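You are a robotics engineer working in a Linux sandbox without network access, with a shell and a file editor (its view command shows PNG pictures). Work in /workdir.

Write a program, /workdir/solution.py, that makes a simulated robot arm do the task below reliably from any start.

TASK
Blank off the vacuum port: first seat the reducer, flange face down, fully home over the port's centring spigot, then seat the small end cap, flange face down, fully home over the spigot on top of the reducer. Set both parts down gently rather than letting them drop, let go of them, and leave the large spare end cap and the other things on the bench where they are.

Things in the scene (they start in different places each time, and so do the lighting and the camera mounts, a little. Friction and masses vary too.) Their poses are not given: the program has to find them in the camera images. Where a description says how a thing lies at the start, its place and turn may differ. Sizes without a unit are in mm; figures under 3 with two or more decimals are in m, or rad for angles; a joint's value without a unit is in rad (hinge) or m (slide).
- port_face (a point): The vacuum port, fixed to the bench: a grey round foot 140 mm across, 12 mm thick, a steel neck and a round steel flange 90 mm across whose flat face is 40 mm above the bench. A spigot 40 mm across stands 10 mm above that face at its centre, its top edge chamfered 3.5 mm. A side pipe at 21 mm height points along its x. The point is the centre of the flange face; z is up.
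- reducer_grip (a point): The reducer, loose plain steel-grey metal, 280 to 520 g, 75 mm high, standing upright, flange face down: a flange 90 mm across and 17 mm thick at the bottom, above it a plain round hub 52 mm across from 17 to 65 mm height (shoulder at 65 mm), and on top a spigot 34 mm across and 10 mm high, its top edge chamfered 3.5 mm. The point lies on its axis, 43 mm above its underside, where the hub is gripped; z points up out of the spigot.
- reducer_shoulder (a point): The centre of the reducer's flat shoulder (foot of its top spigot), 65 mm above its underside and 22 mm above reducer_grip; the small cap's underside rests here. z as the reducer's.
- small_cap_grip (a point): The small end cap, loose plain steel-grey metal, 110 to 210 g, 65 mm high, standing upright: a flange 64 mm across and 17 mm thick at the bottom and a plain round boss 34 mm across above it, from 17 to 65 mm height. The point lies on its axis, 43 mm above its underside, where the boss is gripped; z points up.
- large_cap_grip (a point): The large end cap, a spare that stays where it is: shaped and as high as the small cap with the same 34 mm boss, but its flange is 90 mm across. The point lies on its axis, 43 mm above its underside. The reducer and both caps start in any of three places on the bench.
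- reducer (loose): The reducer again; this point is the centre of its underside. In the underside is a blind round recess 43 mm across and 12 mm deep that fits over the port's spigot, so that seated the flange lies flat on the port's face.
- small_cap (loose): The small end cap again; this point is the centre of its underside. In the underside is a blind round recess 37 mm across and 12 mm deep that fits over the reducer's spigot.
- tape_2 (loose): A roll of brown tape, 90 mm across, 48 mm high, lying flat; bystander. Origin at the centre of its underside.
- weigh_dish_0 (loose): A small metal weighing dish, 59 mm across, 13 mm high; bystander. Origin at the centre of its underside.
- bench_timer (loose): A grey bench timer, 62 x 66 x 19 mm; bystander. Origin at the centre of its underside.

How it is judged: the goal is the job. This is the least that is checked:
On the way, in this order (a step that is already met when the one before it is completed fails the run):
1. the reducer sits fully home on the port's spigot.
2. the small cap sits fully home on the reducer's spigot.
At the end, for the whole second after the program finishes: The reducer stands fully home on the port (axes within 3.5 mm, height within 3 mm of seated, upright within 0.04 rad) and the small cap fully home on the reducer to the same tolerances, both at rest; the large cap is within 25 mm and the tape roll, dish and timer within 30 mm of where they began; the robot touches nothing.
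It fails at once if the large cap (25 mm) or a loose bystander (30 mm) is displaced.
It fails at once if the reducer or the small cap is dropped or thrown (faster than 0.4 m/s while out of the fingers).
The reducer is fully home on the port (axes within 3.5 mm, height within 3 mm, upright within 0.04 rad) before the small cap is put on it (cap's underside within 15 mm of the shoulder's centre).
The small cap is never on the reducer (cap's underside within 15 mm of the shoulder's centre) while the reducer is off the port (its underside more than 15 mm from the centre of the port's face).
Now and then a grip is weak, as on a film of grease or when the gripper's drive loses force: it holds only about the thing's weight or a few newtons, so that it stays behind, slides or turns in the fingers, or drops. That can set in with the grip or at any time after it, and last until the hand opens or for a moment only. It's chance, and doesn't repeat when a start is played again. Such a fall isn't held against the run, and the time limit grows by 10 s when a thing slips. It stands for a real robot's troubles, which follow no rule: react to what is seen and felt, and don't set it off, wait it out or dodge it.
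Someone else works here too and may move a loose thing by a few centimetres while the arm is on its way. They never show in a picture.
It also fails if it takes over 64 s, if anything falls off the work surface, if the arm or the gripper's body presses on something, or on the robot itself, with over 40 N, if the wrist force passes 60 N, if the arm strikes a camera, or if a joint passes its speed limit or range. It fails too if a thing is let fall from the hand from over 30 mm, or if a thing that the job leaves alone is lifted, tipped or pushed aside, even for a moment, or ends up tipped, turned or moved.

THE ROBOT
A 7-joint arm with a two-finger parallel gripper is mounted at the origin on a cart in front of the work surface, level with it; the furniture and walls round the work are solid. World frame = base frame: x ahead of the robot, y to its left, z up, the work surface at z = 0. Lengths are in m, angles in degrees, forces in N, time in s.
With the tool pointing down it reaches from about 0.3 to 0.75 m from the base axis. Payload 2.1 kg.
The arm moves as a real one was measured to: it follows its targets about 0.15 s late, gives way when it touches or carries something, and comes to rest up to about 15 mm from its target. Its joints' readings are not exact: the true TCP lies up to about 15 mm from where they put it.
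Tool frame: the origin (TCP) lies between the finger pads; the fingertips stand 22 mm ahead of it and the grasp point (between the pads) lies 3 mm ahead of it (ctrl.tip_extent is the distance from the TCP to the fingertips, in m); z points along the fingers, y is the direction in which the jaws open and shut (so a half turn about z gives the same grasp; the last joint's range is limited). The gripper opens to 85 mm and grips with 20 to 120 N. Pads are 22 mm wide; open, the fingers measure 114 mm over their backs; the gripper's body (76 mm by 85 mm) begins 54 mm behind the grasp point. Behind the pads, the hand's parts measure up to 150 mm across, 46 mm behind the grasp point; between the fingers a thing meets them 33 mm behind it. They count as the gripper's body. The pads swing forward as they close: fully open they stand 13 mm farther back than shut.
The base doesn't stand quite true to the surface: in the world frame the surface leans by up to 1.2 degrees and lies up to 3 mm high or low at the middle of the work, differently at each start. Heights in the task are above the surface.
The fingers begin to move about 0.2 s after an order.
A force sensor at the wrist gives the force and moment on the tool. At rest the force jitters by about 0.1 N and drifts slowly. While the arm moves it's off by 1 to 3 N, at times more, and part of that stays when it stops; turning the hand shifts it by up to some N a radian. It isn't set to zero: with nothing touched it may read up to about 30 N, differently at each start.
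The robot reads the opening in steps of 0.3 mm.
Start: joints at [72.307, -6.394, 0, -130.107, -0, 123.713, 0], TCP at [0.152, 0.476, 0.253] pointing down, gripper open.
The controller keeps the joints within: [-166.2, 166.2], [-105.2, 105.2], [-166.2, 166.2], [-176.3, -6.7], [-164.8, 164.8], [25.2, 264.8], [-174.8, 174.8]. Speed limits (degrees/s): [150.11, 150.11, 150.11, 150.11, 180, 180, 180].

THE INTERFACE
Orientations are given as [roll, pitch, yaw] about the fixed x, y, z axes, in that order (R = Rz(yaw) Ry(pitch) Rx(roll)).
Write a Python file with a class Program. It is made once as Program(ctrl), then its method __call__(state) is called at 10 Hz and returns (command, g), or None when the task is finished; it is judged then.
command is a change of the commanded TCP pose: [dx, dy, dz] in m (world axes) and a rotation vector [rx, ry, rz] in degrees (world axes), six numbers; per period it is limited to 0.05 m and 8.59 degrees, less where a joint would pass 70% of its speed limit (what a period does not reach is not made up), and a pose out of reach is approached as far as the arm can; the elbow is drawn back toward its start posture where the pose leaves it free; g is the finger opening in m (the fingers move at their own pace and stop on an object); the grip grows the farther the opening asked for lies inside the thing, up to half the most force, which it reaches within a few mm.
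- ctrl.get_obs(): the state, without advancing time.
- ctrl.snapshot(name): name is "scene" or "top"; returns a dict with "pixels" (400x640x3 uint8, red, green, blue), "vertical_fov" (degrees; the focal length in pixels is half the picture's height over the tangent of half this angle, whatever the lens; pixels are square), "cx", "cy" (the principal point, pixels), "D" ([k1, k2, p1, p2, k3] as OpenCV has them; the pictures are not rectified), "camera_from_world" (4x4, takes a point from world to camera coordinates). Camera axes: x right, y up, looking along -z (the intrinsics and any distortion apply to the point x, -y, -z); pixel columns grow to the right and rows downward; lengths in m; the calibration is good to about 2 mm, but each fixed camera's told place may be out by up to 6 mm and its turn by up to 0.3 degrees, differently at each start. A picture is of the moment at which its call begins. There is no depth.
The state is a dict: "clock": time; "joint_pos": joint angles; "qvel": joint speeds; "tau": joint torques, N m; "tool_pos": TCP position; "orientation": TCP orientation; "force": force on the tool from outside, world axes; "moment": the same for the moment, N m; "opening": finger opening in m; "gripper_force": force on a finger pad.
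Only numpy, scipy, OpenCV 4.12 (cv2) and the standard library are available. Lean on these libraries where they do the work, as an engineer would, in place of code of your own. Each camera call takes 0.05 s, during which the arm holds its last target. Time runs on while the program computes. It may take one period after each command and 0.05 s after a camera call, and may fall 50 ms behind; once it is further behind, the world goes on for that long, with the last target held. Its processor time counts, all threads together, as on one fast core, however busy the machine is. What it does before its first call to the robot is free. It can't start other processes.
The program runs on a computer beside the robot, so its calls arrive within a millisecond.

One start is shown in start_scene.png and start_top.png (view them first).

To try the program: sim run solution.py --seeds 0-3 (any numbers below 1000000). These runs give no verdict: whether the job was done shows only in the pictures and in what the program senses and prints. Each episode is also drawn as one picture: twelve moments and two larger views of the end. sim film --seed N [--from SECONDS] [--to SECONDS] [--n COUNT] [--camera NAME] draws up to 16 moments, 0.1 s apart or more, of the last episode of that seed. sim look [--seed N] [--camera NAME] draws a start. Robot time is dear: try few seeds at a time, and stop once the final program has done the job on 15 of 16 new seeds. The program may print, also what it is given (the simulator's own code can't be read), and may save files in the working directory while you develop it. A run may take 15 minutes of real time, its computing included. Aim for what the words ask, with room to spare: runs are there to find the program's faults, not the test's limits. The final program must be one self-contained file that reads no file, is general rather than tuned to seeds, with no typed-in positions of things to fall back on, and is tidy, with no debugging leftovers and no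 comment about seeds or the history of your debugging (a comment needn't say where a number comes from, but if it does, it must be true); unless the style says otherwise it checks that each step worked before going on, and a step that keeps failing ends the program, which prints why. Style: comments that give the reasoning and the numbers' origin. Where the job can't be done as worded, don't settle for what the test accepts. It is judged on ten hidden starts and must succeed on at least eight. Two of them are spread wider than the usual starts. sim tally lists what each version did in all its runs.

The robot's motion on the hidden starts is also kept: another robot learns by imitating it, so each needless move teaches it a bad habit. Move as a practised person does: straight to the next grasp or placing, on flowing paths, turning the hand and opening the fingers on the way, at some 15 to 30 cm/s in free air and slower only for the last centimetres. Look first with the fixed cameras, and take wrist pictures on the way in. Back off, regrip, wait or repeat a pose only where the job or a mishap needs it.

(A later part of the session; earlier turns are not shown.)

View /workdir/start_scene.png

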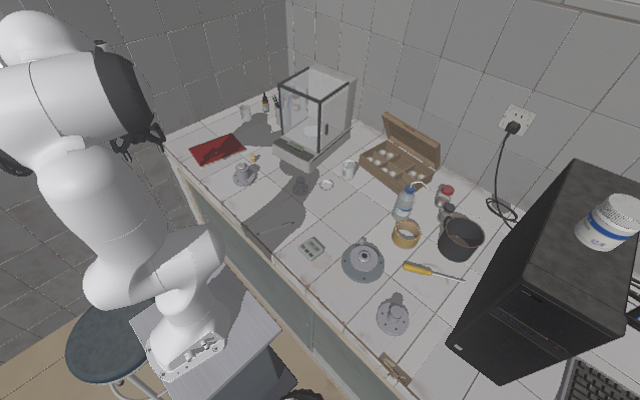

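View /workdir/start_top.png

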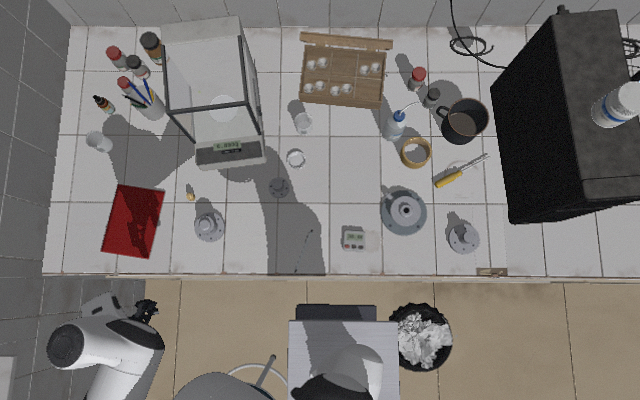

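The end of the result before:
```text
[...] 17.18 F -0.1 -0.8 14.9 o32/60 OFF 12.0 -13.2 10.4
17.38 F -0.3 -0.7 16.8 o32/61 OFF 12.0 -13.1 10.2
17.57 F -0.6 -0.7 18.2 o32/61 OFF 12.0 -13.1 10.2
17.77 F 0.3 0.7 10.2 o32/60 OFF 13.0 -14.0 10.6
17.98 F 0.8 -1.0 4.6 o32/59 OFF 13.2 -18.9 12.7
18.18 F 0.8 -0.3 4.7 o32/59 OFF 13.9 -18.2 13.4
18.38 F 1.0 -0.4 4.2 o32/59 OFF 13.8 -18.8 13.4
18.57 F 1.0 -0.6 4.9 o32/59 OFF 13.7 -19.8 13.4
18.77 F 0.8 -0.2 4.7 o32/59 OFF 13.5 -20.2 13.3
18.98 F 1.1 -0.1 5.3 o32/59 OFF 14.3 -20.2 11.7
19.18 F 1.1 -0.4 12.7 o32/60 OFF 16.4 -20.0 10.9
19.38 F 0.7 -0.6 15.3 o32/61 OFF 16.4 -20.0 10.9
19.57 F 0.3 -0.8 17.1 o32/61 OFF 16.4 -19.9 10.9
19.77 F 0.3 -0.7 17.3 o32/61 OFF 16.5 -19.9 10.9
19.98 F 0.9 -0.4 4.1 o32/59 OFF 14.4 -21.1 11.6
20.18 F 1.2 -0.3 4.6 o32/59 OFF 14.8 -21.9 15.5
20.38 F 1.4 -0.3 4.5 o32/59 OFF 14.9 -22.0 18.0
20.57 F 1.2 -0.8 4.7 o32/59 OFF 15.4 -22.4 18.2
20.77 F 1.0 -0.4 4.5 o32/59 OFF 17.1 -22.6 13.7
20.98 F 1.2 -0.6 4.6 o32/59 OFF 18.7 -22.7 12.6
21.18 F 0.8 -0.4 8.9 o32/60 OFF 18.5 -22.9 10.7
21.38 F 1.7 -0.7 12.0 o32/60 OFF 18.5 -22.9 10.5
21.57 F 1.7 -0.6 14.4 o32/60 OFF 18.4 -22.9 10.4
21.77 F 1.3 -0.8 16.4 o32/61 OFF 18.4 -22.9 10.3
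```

```bash
cd /workdir && cat rec.py show.py; python3 show.py 102 6 13.6 | cut -c1-170; python3 show.py 103 14 18 | cut -c1-170
```

```text

import pickle as _pk, sys as _sys, time as _time
_LOG=[]
_best=Patch.best
def _b(self,p,n,s):
    r=_best(self,p,n,s);f=_sys._getframe(1);_LOG.append(('best',f.f_code.co_name,f.f_locals.get('name'),len(p),r));return r
Patch.best=_b
_P=Program
class Program(_P):
    rows=[];shots=[]
    def picture(s,c):
        v=_P.picture(s,c);s.shots.append((s.state,c,v.shot,s.world.x.copy(),s.holding));_LOG.append(('pic',c));return v
    def __call__(s,st):
        t=_time.process_time()
        try:r=_P.__call__(s,st)
        except Exception:
            import traceback;print(traceback.format_exc());r=None
        g=s.script.gi_yieldfrom
        s.rows.append(dict(st=st,ph=g.gi_code.co_name if g else '-',x=s.world.x.copy(),sd=np.sqrt(np.diag(s.world.cov)),pose=s.pose(),want=s.servo.wanted.copy(),trim=s.servo.trim.copy(),cmd=r,off=s.from_home(s.holding) if s.holding else None,log=_LOG[:],cpu=_time.process_time()-t));_LOG.clear()
        if r is None:
            n='data/r_%d.pkl'%_time.time_ns();_pk.dump(s.rows,open(n,'wb'));print(n)
            for i in range(0,len(s.shots),40):_pk.dump(s.shots[i:i+40],open(n+'.%04d'%i,'wb'))
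        return r
import sys,pickle,numpy as np
rows,shots=pickle.load(open(f'data/run_{sys.argv[1]}.pkl','rb'))
a,b=(float(sys.argv[2]),float(sys.argv[3])) if len(sys.argv)>2 else (0,99)
f=lambda v,k=1,p=1:' '.join(f'{x*k:.{p}f}' for x in v)
for r in rows[1:]:
    st=r['st']
    if a<=st['clock']<=b:print(f"{st['clock']:.2f} {r['ph'][:5]} P {f(r['pose'][:3],1e3,0)} L {f(r['pose'][3:5],57.3)} e {f(r['pose'][:3]-st['tool_pos'],1e3)} tr {f(r['trim'][:3],1e3,0)} F {f(st['force'])} o{st['opening']*1e3:.0f}/{st['gripper_force']:.0f}",('OFF '+f(r['off'],1e3)+' h '+f(r['x'][25:28],1e3)) if r['off'] is not None else '', ('M '+f(st['moment'],1,2)) if r['ph']=='seat' else '',' '.join(l[1][0].upper() if l[0]=='pic' else f"{l[1].split('_')[-1][:2]}({f(l[4][0])}|{l[4][1]:.2f})" for l in r['log']))
print('joints',f(rows[-1]['x'][15:22],57.3,2),'flex',f(rows[-1]['x'][22:25],1e3),'cpu',np.percentile([r['cpu'] for r in rows],[50,95]))
6.07 carry P 530 27 107 L 0.9 -0.1 e -0.8 6.7 -0.9 tr -2 -7 9 F 5.4 -3.4 -5.0 o50/64 OFF 10.0 3.9 14.7 h -2.1 -0.1 52.5  S co(0.2 0.1|0.70) ha(0.0 0.0|0.54)
6.22 seat P 527 26 103 L 0.9 -0.2 e -0.8 6.6 -1.0 tr -2 -7 10 F 4.7 -3.6 -4.7 o50/64 OFF 7.5 3.0 11.0 h -2.0 -0.1 52.5 M -0.08 0.03 -0.03 S co(0.4 0.2|0.70) ha(0.0 0.0|0.
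6.37 seat P 526 27 102 L 0.8 -0.1 e -0.8 6.6 -1.0 tr -2 -7 10 F 5.3 -3.7 -4.4 o50/64 OFF 6.2 3.2 9.8 h -2.0 -0.1 52.5 M -0.06 0.01 -0.04 
6.47 seat P 526 27 102 L 0.8 -0.2 e -0.8 6.6 -1.0 tr -2 -8 10 F 4.8 -4.2 -3.0 o50/64 OFF 6.7 3.6 9.7 h -2.0 -0.1 52.5 M -0.16 0.14 -0.03 
6.57 seat P 527 28 102 L 0.9 -0.3 e -0.8 6.6 -1.0 tr -2 -8 10 F 3.9 -4.2 2.1 o50/64 OFF 7.5 4.2 9.6 h -2.0 -0.1 52.5 M -0.21 0.52 -0.05 
6.67 seat P 527 28 102 L 1.1 -0.4 e -0.8 6.7 -1.0 tr -2 -8 10 F 3.0 -3.8 5.6 o50/65 OFF 7.8 4.3 9.5 h -2.0 -0.1 52.5 M -0.21 0.80 -0.06 
6.77 seat P 527 28 102 L 1.1 -0.4 e -0.8 6.7 -1.0 tr -2 -8 10 F 2.9 -3.1 6.7 o50/65 OFF 7.8 4.2 9.5 h -2.0 -0.1 52.5 M 0.04 0.83 -0.06 
6.87 seat P 527 28 102 L 0.9 -0.4 e -0.8 6.6 -1.0 tr -2 -8 10 F 3.0 -3.0 7.2 o50/65 OFF 7.8 4.2 9.4 h -2.0 -0.1 52.5 M 0.15 0.83 -0.07 
6.97 seat P 527 28 102 L 0.6 -0.4 e -0.8 6.6 -1.0 tr -2 -8 10 F 3.0 -2.4 8.2 o50/65 OFF 7.8 4.2 9.3 h -2.0 -0.1 52.5 M 0.24 0.87 -0.07 
7.07 seat P 527 28 102 L 0.4 -0.4 e -0.8 6.6 -1.0 tr -2 -8 10 F 3.0 -2.1 8.3 o50/65 OFF 7.9 4.1 9.3 h -2.0 -0.1 52.5 M 0.32 0.88 -0.06 
7.17 seat P 527 28 101 L 0.3 -0.4 e -0.8 6.6 -1.0 tr -2 -8 10 F 2.9 -2.2 9.4 o50/65 OFF 8.1 4.0 9.2 h -2.0 -0.1 52.5 M 0.35 0.92 -0.05 
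7.27 seat P 527 28 102 L 0.2 -0.4 e -0.8 6.6 -1.0 tr -2 -8 10 F 3.2 -2.5 8.9 o50/65 OFF 8.1 3.9 9.3 h -2.0 -0.1 52.5 M 0.25 0.89 -0.05 
7.37 seat P 528 28 102 L 0.2 -0.4 e -0.8 6.6 -1.0 tr -2 -8 10 F 4.4 -3.0 -0.5 o50/64 OFF 8.2 3.7 9.6 h -2.0 -0.1 52.5 M 0.14 0.31 -0.05 
7.47 seat P 527 27 103 L 0.1 -0.2 e -0.8 6.6 -1.0 tr -0 -7 7 F 5.5 -3.8 -5.6 o50/64 OFF 7.6 2.8 10.3 h -2.0 -0.1 52.5 M -0.02 0.01 -0.03 
7.57 seat P 527 27 106 L 0.1 -0.2 e -0.8 6.6 -1.0 tr 1 -7 8 F 4.6 -3.8 -4.9 o50/64 OFF 7.4 2.3 13.4 h -2.0 -0.1 52.5 M -0.03 0.04 -0.04 
7.67 seat P 528 27 108 L 0.2 -0.4 e -0.8 6.6 -1.0 tr 1 -7 8 F 5.5 -3.5 -4.4 o50/64 OFF 8.4 2.6 16.0 h -2.0 -0.1 52.5 M -0.01 -0.00 -0.03 
7.77 seat P 528 27 108 L 0.3 -0.4 e -0.8 6.6 -1.0 tr 2 -7 7 F 5.2 -3.6 -5.2 o50/64 OFF 8.4 2.6 16.1 h -2.0 -0.1 52.5 M -0.03 -0.01 -0.03 
7.87 seat P 528 27 108 L 0.4 -0.4 e -0.8 6.6 -1.0 tr 3 -7 6 F 5.2 -3.6 -4.6 o50/64 OFF 8.3 2.8 15.9 h -2.0 -0.1 52.5 M -0.03 0.01 -0.03 
7.97 seat P 528 27 108 L 0.5 -0.3 e -0.8 6.6 -1.0 tr 3 -7 5 F 5.3 -3.5 -4.7 o50/64 OFF 8.2 3.3 15.8 h -2.0 -0.1 52.5 M -0.03 -0.01 -0.03 
8.07 seat P 528 28 108 L 0.6 -0.3 e -0.8 6.6 -1.0 tr 4 -7 5 F 5.1 -3.8 -5.4 o50/64 OFF 8.1 3.7 15.6 h -2.0 -0.1 52.5 M -0.03 0.03 -0.04 
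8.17 seat P 528 28 108 L 0.7 -0.3 e -0.8 6.6 -1.0 tr 5 -7 4 F 5.4 -3.7 -4.9 o50/64 OFF 8.1 4.0 15.5 h -2.0 -0.1 52.5 M -0.03 0.01 -0.05 
8.27 seat P 527 28 107 L 0.7 -0.3 e -0.8 6.6 -1.0 tr 6 -7 3 F 5.1 -3.6 -4.7 o50/64 OFF 8.0 4.0 15.2 h -2.0 -0.1 52.5 M -0.03 0.01 -0.04 
8.37 seat P 528 27 107 L 0.7 -0.2 e -0.8 6.7 -1.0 tr 6 -7 3 F 5.3 -3.6 -4.6 o50/64 OFF 8.2 3.7 14.6 h -2.0 -0.1 52.5 M -0.04 0.02 -0.03 
8.47 seat P 528 27 106 L 0.6 -0.2 e -0.8 6.7 -1.0 tr 6 -7 3 F 5.1 -3.7 -4.5 o50/64 OFF 8.8 3.6 13.7 h -2.0 -0.1 52.5 M -0.04 0.01 -0.03 
8.57 seat P 529 27 104 L 0.6 -0.1 e -0.8 6.7 -1.0 tr 6 -7 3 F 4.8 -3.8 -4.6 o50/64 OFF 9.7 3.5 11.4 h -2.0 -0.1 52.5 M -0.04 0.02 -0.03 
8.67 seat P 532 28 102 L 0.6 -0.3 e -0.8 6.7 -1.0 tr 6 -7 3 F 4.5 -3.2 0.6 o50/64 OFF 12.8 3.8 9.6 h -2.0 -0.1 52.5 M -0.13 0.19 -0.03 
8.77 seat P 534 28 102 L 0.6 -0.4 e -0.8 6.7 -1.0 tr 6 -7 3 F 3.0 -3.9 6.5 o50/65 OFF 14.3 4.0 9.4 h -2.0 -0.1 52.5 M -0.21 0.85 -0.04 
8.87 seat P 534 28 102 L 0.7 -0.4 e -0.8 6.7 -1.0 tr 6 -7 3 F 3.0 -3.2 8.3 o50/65 OFF 14.3 4.0 9.4 h -2.0 -0.1 52.5 M -0.07 0.80 -0.04 
8.97 seat P 534 28 102 L 0.7 -0.4 e -0.8 6.7 -1.0 tr 6 -7 3 F 2.7 -3.1 9.2 o50/65 OFF 14.3 4.0 9.3 h -2.0 -0.1 52.5 M -0.02 0.90 -0.06 
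9.07 seat P 534 28 102 L 0.7 -0.4 e -0.8 6.7 -1.0 tr 6 -7 3 F 2.7 -3.2 9.7 o50/65 OFF 14.3 4.1 9.3 h -2.0 -0.1 52.5 M 0.00 0.95 -0.07 
9.17 seat P 534 28 102 L 0.6 -0.4 e -0.8 6.7 -1.0 tr 6 -7 3 F 2.7 -3.0 10.0 o50/65 OFF 14.3 4.1 9.3 h -2.0 -0.1 52.5 M 0.01 1.00 -0.07 
9.27 seat P 534 28 101 L 0.6 -0.4 e -0.8 6.7 -1.0 tr 6 -7 3 F 2.5 -3.1 10.5 o50/65 OFF 14.3 4.1 9.2 h -2.0 -0.1 52.5 M 0.02 1.06 -0.07 
9.37 seat P 534 28 101 L 0.6 -0.3 e -0.8 6.7 -1.0 tr 6 -7 3 F 2.6 -2.9 10.9 o50/65 OFF 14.3 4.1 9.2 h -2.0 -0.1 52.5 M 0.02 1.11 -0.08 
9.47 seat P 534 28 102 L 0.7 -0.4 e -0.8 6.7 -1.0 tr 6 -7 3 F 1.3 -3.2 9.4 o50/65 OFF 14.5 4.2 9.3 h -2.0 -0.1 52.5 M -0.08 1.35 -0.06 
9.57 seat P 536 28 102 L 0.6 -0.3 e -0.8 6.8 -1.0 tr 6 -7 3 F 3.8 -3.5 -0.4 o50/64 OFF 16.3 3.8 9.7 h -2.0 -0.1 52.5 M -0.13 0.45 -0.04 
9.67 seat P 538 27 103 L 0.6 0.0 e -0.8 6.8 -1.0 tr 5 -7 2 F 5.9 -3.5 -5.2 o50/64 OFF 18.5 3.7 10.4 h -2.0 -0.1 52.5 M -0.05 -0.06 -0.03 
9.77 seat P 539 28 104 L 0.6 0.0 e -0.8 6.8 -1.0 tr 4 -7 3 F 5.0 -3.5 -4.1 o50/64 OFF 19.7 3.7 11.7 h -2.0 -0.1 52.5 M -0.03 -0.01 -0.02 
9.87 seat P 540 28 104 L 0.6 -0.0 e -0.8 6.8 -1.0 tr 4 -8 5 F 5.1 -3.7 -4.6 o50/64 OFF 19.8 3.7 11.7 h -2.0 -0.1 52.5 M -0.03 -0.04 -0.03 
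9.97 seat P 540 27 104 L 0.6 -0.0 e -0.8 6.8 -1.0 tr 2 -7 5 F 5.0 -3.5 -4.5 o50/64 OFF 19.8 3.5 11.7 h -2.0 -0.1 52.5 M -0.04 -0.02 -0.03 
10.07 seat P 540 27 104 L 0.6 0.0 e -0.8 6.8 -1.0 tr 1 -7 6 F 4.9 -3.3 -4.9 o50/64 OFF 19.8 3.3 11.7 h -2.0 -0.1 52.5 M -0.04 -0.01 -0.04 
10.17 seat P 540 27 104 L 0.5 0.0 e -0.8 6.8 -1.0 tr -0 -7 6 F 4.8 -3.5 -4.9 o50/64 OFF 19.8 3.2 11.7 h -2.0 -0.1 52.5 M -0.04 0.02 -0.03 
10.27 seat P 539 27 104 L 0.5 0.0 e -0.8 6.8 -1.0 tr -1 -7 7 F 4.9 -3.3 -4.8 o50/64 OFF 19.7 3.2 11.6 h -2.0 -0.1 52.5 M -0.02 -0.00 -0.03 
10.37 seat P 539 27 104 L 0.5 0.1 e -0.8 6.8 -1.0 tr -2 -7 8 F 4.9 -3.6 -4.8 o50/64 OFF 19.3 3.3 11.3 h -2.0 -0.1 52.5 M -0.04 -0.02 -0.03 
10.47 seat P 538 27 103 L 0.5 0.1 e -0.8 6.8 -1.0 tr -3 -7 8 F 5.2 -3.2 -4.8 o50/64 OFF 18.3 3.2 11.0 h -2.0 -0.1 52.5 M -0.02 -0.01 -0.03 
10.57 seat P 537 27 103 L 0.5 0.2 e -0.8 6.8 -1.0 tr -3 -7 9 F 5.2 -3.6 -4.7 o50/64 OFF 17.2 3.1 11.2 h -2.0 -0.1 52.5 M -0.04 0.00 -0.03 
10.67 seat P 536 27 104 L 0.5 0.1 e -0.8 6.8 -0.9 tr -3 -7 9 F 4.9 -3.6 -4.5 o50/64 OFF 16.3 3.2 12.0 h -2.0 -0.1 52.5 M -0.04 -0.01 -0.03 
10.77 seat P 536 27 104 L 0.6 -0.0 e -0.8 6.8 -0.9 tr -3 -7 9 F 5.6 -3.5 -4.5 o50/64 OFF 16.2 3.2 11.7 h -2.0 -0.1 52.5 M -0.03 -0.01 -0.04 
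10.87 seat P 535 27 102 L 0.6 -0.4 e -0.8 6.8 -1.0 tr -3 -7 9 F 5.4 -2.9 -0.8 o50/64 OFF 16.0 3.2 9.8 h -2.0 -0.1 52.5 M 0.21 -0.05 -0.04 
10.97 seat P 536 27 102 L 0.6 -0.5 e -0.8 6.8 -1.0 tr -3 -7 9 F 3.6 -3.5 4.0 o50/65 OFF 16.3 3.4 9.6 h -2.0 -0.1 52.5 M -0.02 0.74 -0.05 
11.07 seat P 536 27 102 L 0.7 -0.5 e -0.8 6.8 -1.0 tr -3 -7 9 F 3.4 -3.6 5.0 o50/65 OFF 16.3 3.5 9.5 h -2.0 -0.1 52.5 M -0.13 0.79 -0.03 
11.17 seat P 536 27 102 L 0.7 -0.6 e -0.8 6.8 -1.0 tr -3 -7 9 F 3.2 -3.8 6.5 o50/65 OFF 16.4 3.5 9.5 h -2.0 -0.1 52.5 M -0.18 0.88 -0.04 
11.27 seat P 536 27 102 L 0.7 -0.6 e -0.8 6.8 -1.0 tr -3 -7 9 F 3.0 -3.8 7.7 o50/65 OFF 16.4 3.5 9.4 h -2.0 -0.1 52.5 M -0.20 0.95 -0.04 
11.37 seat P 536 27 102 L 0.7 -0.6 e -0.8 6.8 -0.9 tr -3 -7 9 F 2.7 -3.8 8.6 o50/65 OFF 16.4 3.6 9.4 h -2.0 -0.1 52.5 M -0.23 1.02 -0.03 
11.47 seat P 536 27 102 L 0.8 -0.6 e -0.8 6.8 -0.9 tr -3 -7 9 F 2.7 -3.9 9.2 o50/65 OFF 16.4 3.6 9.4 h -2.0 -0.1 52.5 M -0.21 1.07 -0.04 
11.57 seat P 536 27 102 L 0.8 -0.6 e -0.8 6.8 -0.9 tr -3 -7 9 F 2.7 -3.7 9.4 o50/65 OFF 16.4 3.6 9.3 h -2.0 -0.1 52.5 M -0.23 1.11 -0.04 
11.67 seat P 536 27 102 L 0.8 -0.6 e -0.8 6.8 -0.9 tr -3 -7 9 F 2.7 -3.9 9.4 o50/65 OFF 16.5 3.6 9.4 h -2.0 -0.1 52.5 M -0.23 1.11 -0.05 
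11.77 seat P 536 27 102 L 0.7 -0.6 e -0.8 6.8 -0.9 tr -3 -7 9 F 4.9 -4.2 -0.7 o50/64 OFF 16.5 3.4 9.8 h -2.0 -0.1 52.5 M -0.23 0.20 -0.04 
11.87 seat P 535 27 103 L 0.7 -0.5 e -0.8 6.7 -0.9 tr -1 -7 7 F 4.7 -3.5 -5.4 o50/64 OFF 15.7 3.5 10.6 h -2.0 -0.1 52.5 M -0.05 0.03 -0.04 
11.97 seat P 535 28 106 L 0.7 -0.5 e -0.8 6.7 -0.9 tr -0 -7 8 F 5.3 -3.5 -5.2 o50/64 OFF 15.5 3.9 13.3 h -2.0 -0.1 52.5 M -0.04 0.03 -0.03 
12.07 seat P 535 28 108 L 0.7 -0.6 e -0.8 6.7 -0.9 tr 0 -8 8 F 5.0 -3.3 -4.2 o50/64 OFF 16.2 4.2 15.4 h -2.0 -0.1 52.5 M -0.02 0.01 -0.04 
12.17 seat P 535 28 108 L 0.7 -0.6 e -0.8 6.7 -0.9 tr 1 -8 7 F 5.2 -3.8 -4.7 o50/64 OFF 16.3 4.0 15.4 h -2.0 -0.1 52.5 M -0.04 0.03 -0.04 
12.27 seat P 535 27 108 L 0.7 -0.6 e -0.8 6.7 -0.9 tr 2 -8 6 F 4.9 -3.7 -4.9 o50/64 OFF 16.3 3.6 15.5 h -2.0 -0.1 52.5 M -0.04 0.03 -0.04 
12.37 seat P 536 27 108 L 0.7 -0.7 e -0.8 6.7 -0.9 tr 3 -8 5 F 5.1 -4.1 -5.0 o50/64 OFF 16.6 3.3 15.6 h -2.0 -0.1 52.5 M -0.06 0.04 -0.03 
12.47 seat P 536 27 108 L 0.6 -0.7 e -0.8 6.8 -0.9 tr 3 -8 5 F 5.0 -3.6 -4.8 o50/64 OFF 17.0 3.3 15.9 h -2.0 -0.1 52.5 M -0.05 0.02 -0.04 
12.57 seat P 537 27 108 L 0.6 -0.7 e -0.8 6.8 -0.9 tr 4 -8 4 F 4.7 -3.6 -4.6 o50/64 OFF 17.6 3.5 15.7 h -2.0 -0.1 52.5 M -0.03 0.03 -0.03 
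12.67 seat P 537 27 107 L 0.6 -0.6 e -0.8 6.8 -0.9 tr 4 -8 4 F 4.9 -3.5 -4.5 o50/64 OFF 18.1 3.6 14.8 h -2.0 -0.1 52.5 M -0.04 0.03 -0.03 
12.77 seat P 538 27 106 L 0.6 -0.5 e -0.8 6.8 -0.9 tr 4 -8 4 F 4.9 -4.0 -5.0 o50/64 OFF 18.6 3.6 13.4 h -2.0 -0.1 52.5 M -0.04 0.02 -0.04 
12.87 seat P 539 27 104 L 0.6 -0.4 e -0.8 6.8 -0.9 tr 3 -8 4 F 5.0 -3.7 -4.4 o50/64 OFF 19.2 3.5 12.2 h -2.0 -0.1 52.5 M -0.03 -0.00 -0.04 
12.97 seat P 539 27 102 L 0.6 -0.2 e -0.8 6.8 -0.9 tr 3 -8 5 F 5.1 -3.7 -4.3 o50/64 OFF 19.7 3.4 10.2 h -2.0 -0.1 52.5 M -0.04 -0.02 -0.04 
13.07 seat P 541 27 102 L 0.6 -0.3 e -0.8 6.8 -0.9 tr 3 -8 5 F 4.3 -3.2 0.3 o50/64 OFF 21.6 3.6 9.6 h -2.0 -0.1 52.5 M -0.00 0.47 -0.04 
13.17 seat P 541 27 102 L 0.6 -0.3 e -0.8 6.8 -0.9 tr 3 -8 5 F 3.0 -3.1 5.2 o50/65 OFF 21.8 3.6 9.5 h -2.0 -0.1 52.5 M 0.10 0.82 -0.06 
13.27 seat P 541 27 102 L 0.6 -0.3 e -0.8 6.8 -0.9 tr 3 -8 5 F 3.2 -3.4 5.6 o50/65 OFF 21.8 3.6 9.4 h -2.0 -0.1 52.5 M -0.09 0.74 -0.05 
13.37 seat P 541 27 102 L 0.7 -0.3 e -0.8 6.8 -0.9 tr 3 -8 5 F 3.4 -3.5 6.4 o50/65 OFF 21.8 3.7 9.4 h -2.0 -0.1 52.5 M -0.09 0.70 -0.05 
13.47 seat P 541 27 102 L 0.7 -0.3 e -0.8 6.8 -0.9 tr 3 -8 5 F 3.6 -3.5 7.0 o50/65 OFF 21.7 3.7 9.4 h -2.0 -0.1 52.5 M -0.12 0.67 -0.04 
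13.57 seat P 541 27 102 L 0.7 -0.3 e -0.8 6.8 -0.9 tr 3 -8 5 F 3.7 -3.4 7.7 o50/65 OFF 21.7 3.7 9.3 h -2.0 -0.1 52.5 M -0.12 0.63 -0.04 
joints 0.07 0.30 0.52 0.03 0.19 -0.13 -0.00 flex 1.2 2.1 0.2 cpu [0.01467271 0.06473807]
14.12 carry P 657 -52 179 L 0.9 -1.3 e -1.5 11.2 -1.8 tr -1 -12 6 F 0.8 -0.6 4.4 o32/59 OFF 10.5 -3.2 19.8 h -2.5 -0.1 53.3  S co(0.7 0.4|0.38) ha(-0.2 0.2|0.39)
14.28 carry P 656 -51 175 L 0.9 -1.4 e -1.5 11.1 -1.8 tr -2 -12 6 F 0.8 -0.4 4.5 o32/59 OFF 9.8 -2.9 16.0 h -2.5 -0.1 53.3  S co(0.6 0.3|0.41) ha(0.0 0.0|0.38)
14.43 seat P 654 -52 171 L 0.9 -1.4 e -1.6 11.1 -1.7 tr -3 -12 7 F 0.6 -0.7 4.3 o32/59 OFF 7.7 -3.5 11.5 h -2.5 -0.1 53.3 M -0.17 -0.11 0.01 T co(0.1 0.0|0.74)
14.57 seat P 654 -52 170 L 0.9 -1.5 e -1.6 11.1 -1.7 tr -4 -13 7 F 1.4 -0.9 6.1 o32/60 OFF 7.6 -3.5 10.9 h -2.5 -0.1 53.3 M -0.21 -0.15 0.01 
14.68 seat P 654 -52 170 L 0.9 -1.5 e -1.6 11.1 -1.7 tr -4 -13 6 F 1.0 -0.6 8.2 o32/60 OFF 7.6 -3.5 10.8 h -2.5 -0.1 53.3 M -0.10 -0.04 -0.00 
14.78 seat P 654 -52 170 L 0.8 -1.5 e -1.6 11.1 -1.7 tr -4 -13 6 F 0.4 -0.1 11.7 o32/60 OFF 7.7 -3.4 10.6 h -2.5 -0.1 53.3 M -0.01 0.12 0.01 
14.88 seat P 654 -52 170 L 0.7 -1.5 e -1.6 11.1 -1.7 tr -4 -13 6 F 0.5 0.2 13.8 o32/60 OFF 7.7 -3.4 10.5 h -2.5 -0.1 53.3 M 0.16 0.13 -0.01 
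14.97 seat P 654 -52 170 L 0.6 -1.6 e -1.6 11.1 -1.7 tr -4 -13 6 F 0.6 0.4 15.0 o32/61 OFF 7.7 -3.4 10.4 h -2.5 -0.1 53.3 M 0.31 0.13 -0.01 
15.07 seat P 654 -52 170 L 0.5 -1.6 e -1.6 11.1 -1.7 tr -4 -13 6 F 0.5 0.9 16.2 o32/61 OFF 7.7 -3.4 10.4 h -2.5 -0.1 53.3 M 0.42 0.15 -0.03 
15.18 seat P 654 -51 170 L 0.3 -1.6 e -1.6 11.1 -1.7 tr -4 -13 6 F 0.4 1.4 17.4 o32/61 OFF 7.7 -3.4 10.3 h -2.5 -0.1 53.3 M 0.52 0.19 -0.02 
15.28 seat P 654 -51 170 L 0.1 -1.6 e -1.6 11.1 -1.7 tr -4 -13 6 F 0.2 1.5 18.0 o32/61 OFF 7.7 -3.5 10.3 h -2.5 -0.1 53.3 M 0.61 0.21 -0.02 
15.38 seat P 654 -51 170 L 0.0 -1.6 e -1.6 11.1 -1.7 tr -4 -13 6 F 0.2 1.7 18.6 o32/61 OFF 7.7 -3.5 10.3 h -2.5 -0.1 53.3 M 0.65 0.23 -0.01 
15.47 seat P 654 -51 170 L -0.1 -1.7 e -1.6 11.1 -1.7 tr -4 -13 6 F 0.3 1.9 18.7 o32/61 OFF 7.7 -3.6 10.3 h -2.5 -0.1 53.3 M 0.66 0.23 -0.02 
15.57 seat P 654 -53 170 L -0.1 -1.6 e -1.6 11.1 -1.7 tr -4 -13 6 F 0.5 1.5 8.7 o32/60 OFF 7.6 -5.5 10.9 h -2.5 -0.1 53.3 M 0.17 -0.20 -0.00 
15.68 seat P 652 -59 171 L -0.4 -1.1 e -1.5 11.1 -1.7 tr -2 -13 3 F -0.2 -0.7 4.8 o32/59 OFF 5.3 -11.8 11.3 h -2.5 -0.1 53.3 M -0.13 -0.10 0.02 
15.78 seat P 652 -65 173 L -0.4 -1.0 e -1.4 11.1 -1.7 tr -0 -12 4 F 1.2 -1.4 4.5 o32/59 OFF 5.1 -17.2 13.5 h -2.5 -0.1 53.3 M -0.22 -0.12 0.02 
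15.88 seat P 653 -65 174 L -0.4 -1.2 e -1.4 11.1 -1.7 tr 1 -11 6 F 0.8 -0.6 4.9 o32/59 OFF 6.3 -17.8 14.9 h -2.5 -0.1 53.3 M -0.14 -0.14 0.01 
15.97 seat P 653 -63 174 L -0.3 -1.2 e -1.4 11.1 -1.7 tr 2 -11 6 F 1.0 -0.6 4.2 o32/59 OFF 6.6 -15.8 14.9 h -2.5 -0.1 53.3 M -0.13 -0.15 0.01 
16.07 seat P 654 -61 175 L -0.2 -1.3 e -1.4 11.1 -1.6 tr 3 -11 5 F 0.6 -0.2 4.1 o32/59 OFF 7.5 -13.9 15.5 h -2.5 -0.1 53.3 M -0.10 -0.12 -0.01 
16.18 seat P 655 -61 176 L -0.1 -1.4 e -1.4 11.1 -1.6 tr 3 -11 4 F 0.7 -0.1 4.5 o32/59 OFF 8.6 -13.6 16.6 h -2.5 -0.1 53.3 M -0.10 -0.14 0.01 
16.27 seat P 656 -62 176 L -0.0 -1.5 e -1.4 11.1 -1.6 tr 4 -11 3 F 0.9 -0.4 4.7 o32/59 OFF 9.1 -14.4 17.1 h -2.5 -0.1 53.3 M -0.13 -0.14 0.01 
16.38 seat P 655 -63 176 L 0.1 -1.5 e -1.4 11.1 -1.6 tr 5 -10 2 F 0.7 -0.6 5.0 o32/59 OFF 9.0 -15.1 16.6 h -2.5 -0.1 53.3 M -0.16 -0.12 0.00 
16.48 seat P 656 -63 175 L 0.2 -1.4 e -1.4 11.1 -1.6 tr 5 -10 2 F 0.6 -0.8 4.7 o32/59 OFF 9.1 -14.8 15.4 h -2.5 -0.1 53.3 M -0.15 -0.12 0.01 
16.57 seat P 656 -62 173 L 0.2 -1.4 e -1.4 11.2 -1.6 tr 5 -10 2 F 0.8 -0.7 4.7 o32/59 OFF 9.8 -13.9 14.2 h -2.5 -0.1 53.3 M -0.14 -0.13 0.00 
16.68 seat P 657 -61 173 L 0.3 -1.4 e -1.4 11.2 -1.6 tr 5 -10 2 F 1.0 -0.1 5.0 o32/59 OFF 10.8 -13.2 13.3 h -2.5 -0.1 53.3 M -0.14 -0.15 0.00 
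16.77 seat P 658 -61 171 L 0.4 -1.3 e -1.4 11.2 -1.6 tr 5 -10 3 F 1.2 -0.6 4.8 o32/59 OFF 11.0 -13.1 11.6 h -2.5 -0.1 53.3 M -0.14 -0.16 0.01 
16.88 seat P 658 -61 170 L 0.4 -1.3 e -1.4 11.2 -1.6 tr 5 -10 3 F 0.4 0.1 9.2 o32/60 OFF 11.9 -13.3 10.7 h -2.5 -0.1 53.3 M 0.07 0.00 0.00 
16.98 seat P 659 -61 170 L 0.5 -1.3 e -1.4 11.2 -1.6 tr 5 -10 3 F -0.1 0.1 12.0 o32/60 OFF 12.0 -13.2 10.5 h -2.5 -0.1 53.3 M 0.12 0.29 0.01 
17.07 seat P 659 -61 170 L 0.6 -1.3 e -1.4 11.2 -1.6 tr 5 -10 3 F -0.0 -0.4 13.6 o32/60 OFF 12.0 -13.2 10.4 h -2.5 -0.1 53.3 M 0.02 0.26 0.02 
17.18 seat P 659 -62 170 L 0.6 -1.3 e -1.4 11.2 -1.6 tr 5 -10 3 F -0.1 -0.8 14.9 o32/60 OFF 12.0 -13.2 10.4 h -2.5 -0.1 53.3 M -0.01 0.31 0.01 
17.27 seat P 659 -62 170 L 0.6 -1.3 e -1.4 11.2 -1.6 tr 5 -10 3 F -0.2 -0.6 15.9 o32/61 OFF 12.0 -13.2 10.3 h -2.5 -0.1 53.3 M -0.02 0.39 0.02 
17.38 seat P 659 -62 170 L 0.7 -1.3 e -1.4 11.2 -1.6 tr 5 -10 3 F -0.3 -0.7 16.8 o32/61 OFF 12.0 -13.1 10.2 h -2.5 -0.1 53.3 M -0.03 0.44 0.03 
17.48 seat P 659 -62 170 L 0.7 -1.3 e -1.4 11.2 -1.6 tr 5 -10 3 F -0.5 -0.6 17.4 o32/61 OFF 12.0 -13.1 10.2 h -2.5 -0.1 53.3 M -0.04 0.49 0.04 
17.57 seat P 659 -62 169 L 0.8 -1.3 e -1.4 11.2 -1.6 tr 5 -10 3 F -0.6 -0.7 18.2 o32/61 OFF 12.0 -13.1 10.2 h -2.5 -0.1 53.3 M -0.06 0.53 0.04 
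17.68 seat P 659 -62 170 L 0.8 -1.3 e -1.4 11.2 -1.6 tr 5 -10 3 F -1.0 -0.4 17.9 o32/61 OFF 12.1 -13.2 10.2 h -2.5 -0.1 53.3 M -0.00 0.61 0.04 
17.77 seat P 660 -63 170 L 0.9 -1.3 e -1.4 11.2 -1.5 tr 5 -10 3 F 0.3 0.7 10.2 o32/60 OFF 13.0 -14.0 10.6 h -2.5 -0.1 53.3 M 0.21 0.10 -0.00 
17.88 seat P 660 -65 170 L 1.0 -1.0 e -1.4 11.2 -1.5 tr 4 -11 0 F 0.9 -0.2 3.7 o32/59 OFF 13.2 -16.7 11.1 h -2.5 -0.1 53.3 M -0.16 -0.17 0.01 
17.98 seat P 660 -68 172 L 1.1 -0.9 e -1.3 11.2 -1.5 tr 4 -11 2 F 0.8 -1.0 4.6 o32/59 OFF 13.2 -18.9 12.7 h -2.5 -0.1 53.3 M -0.20 -0.12 0.02 
joints 0.29 0.18 0.43 -0.02 0.32 0.01 0.01 flex -1.1 1.6 1.1 cpu [0.00354623 0.07648624]
```

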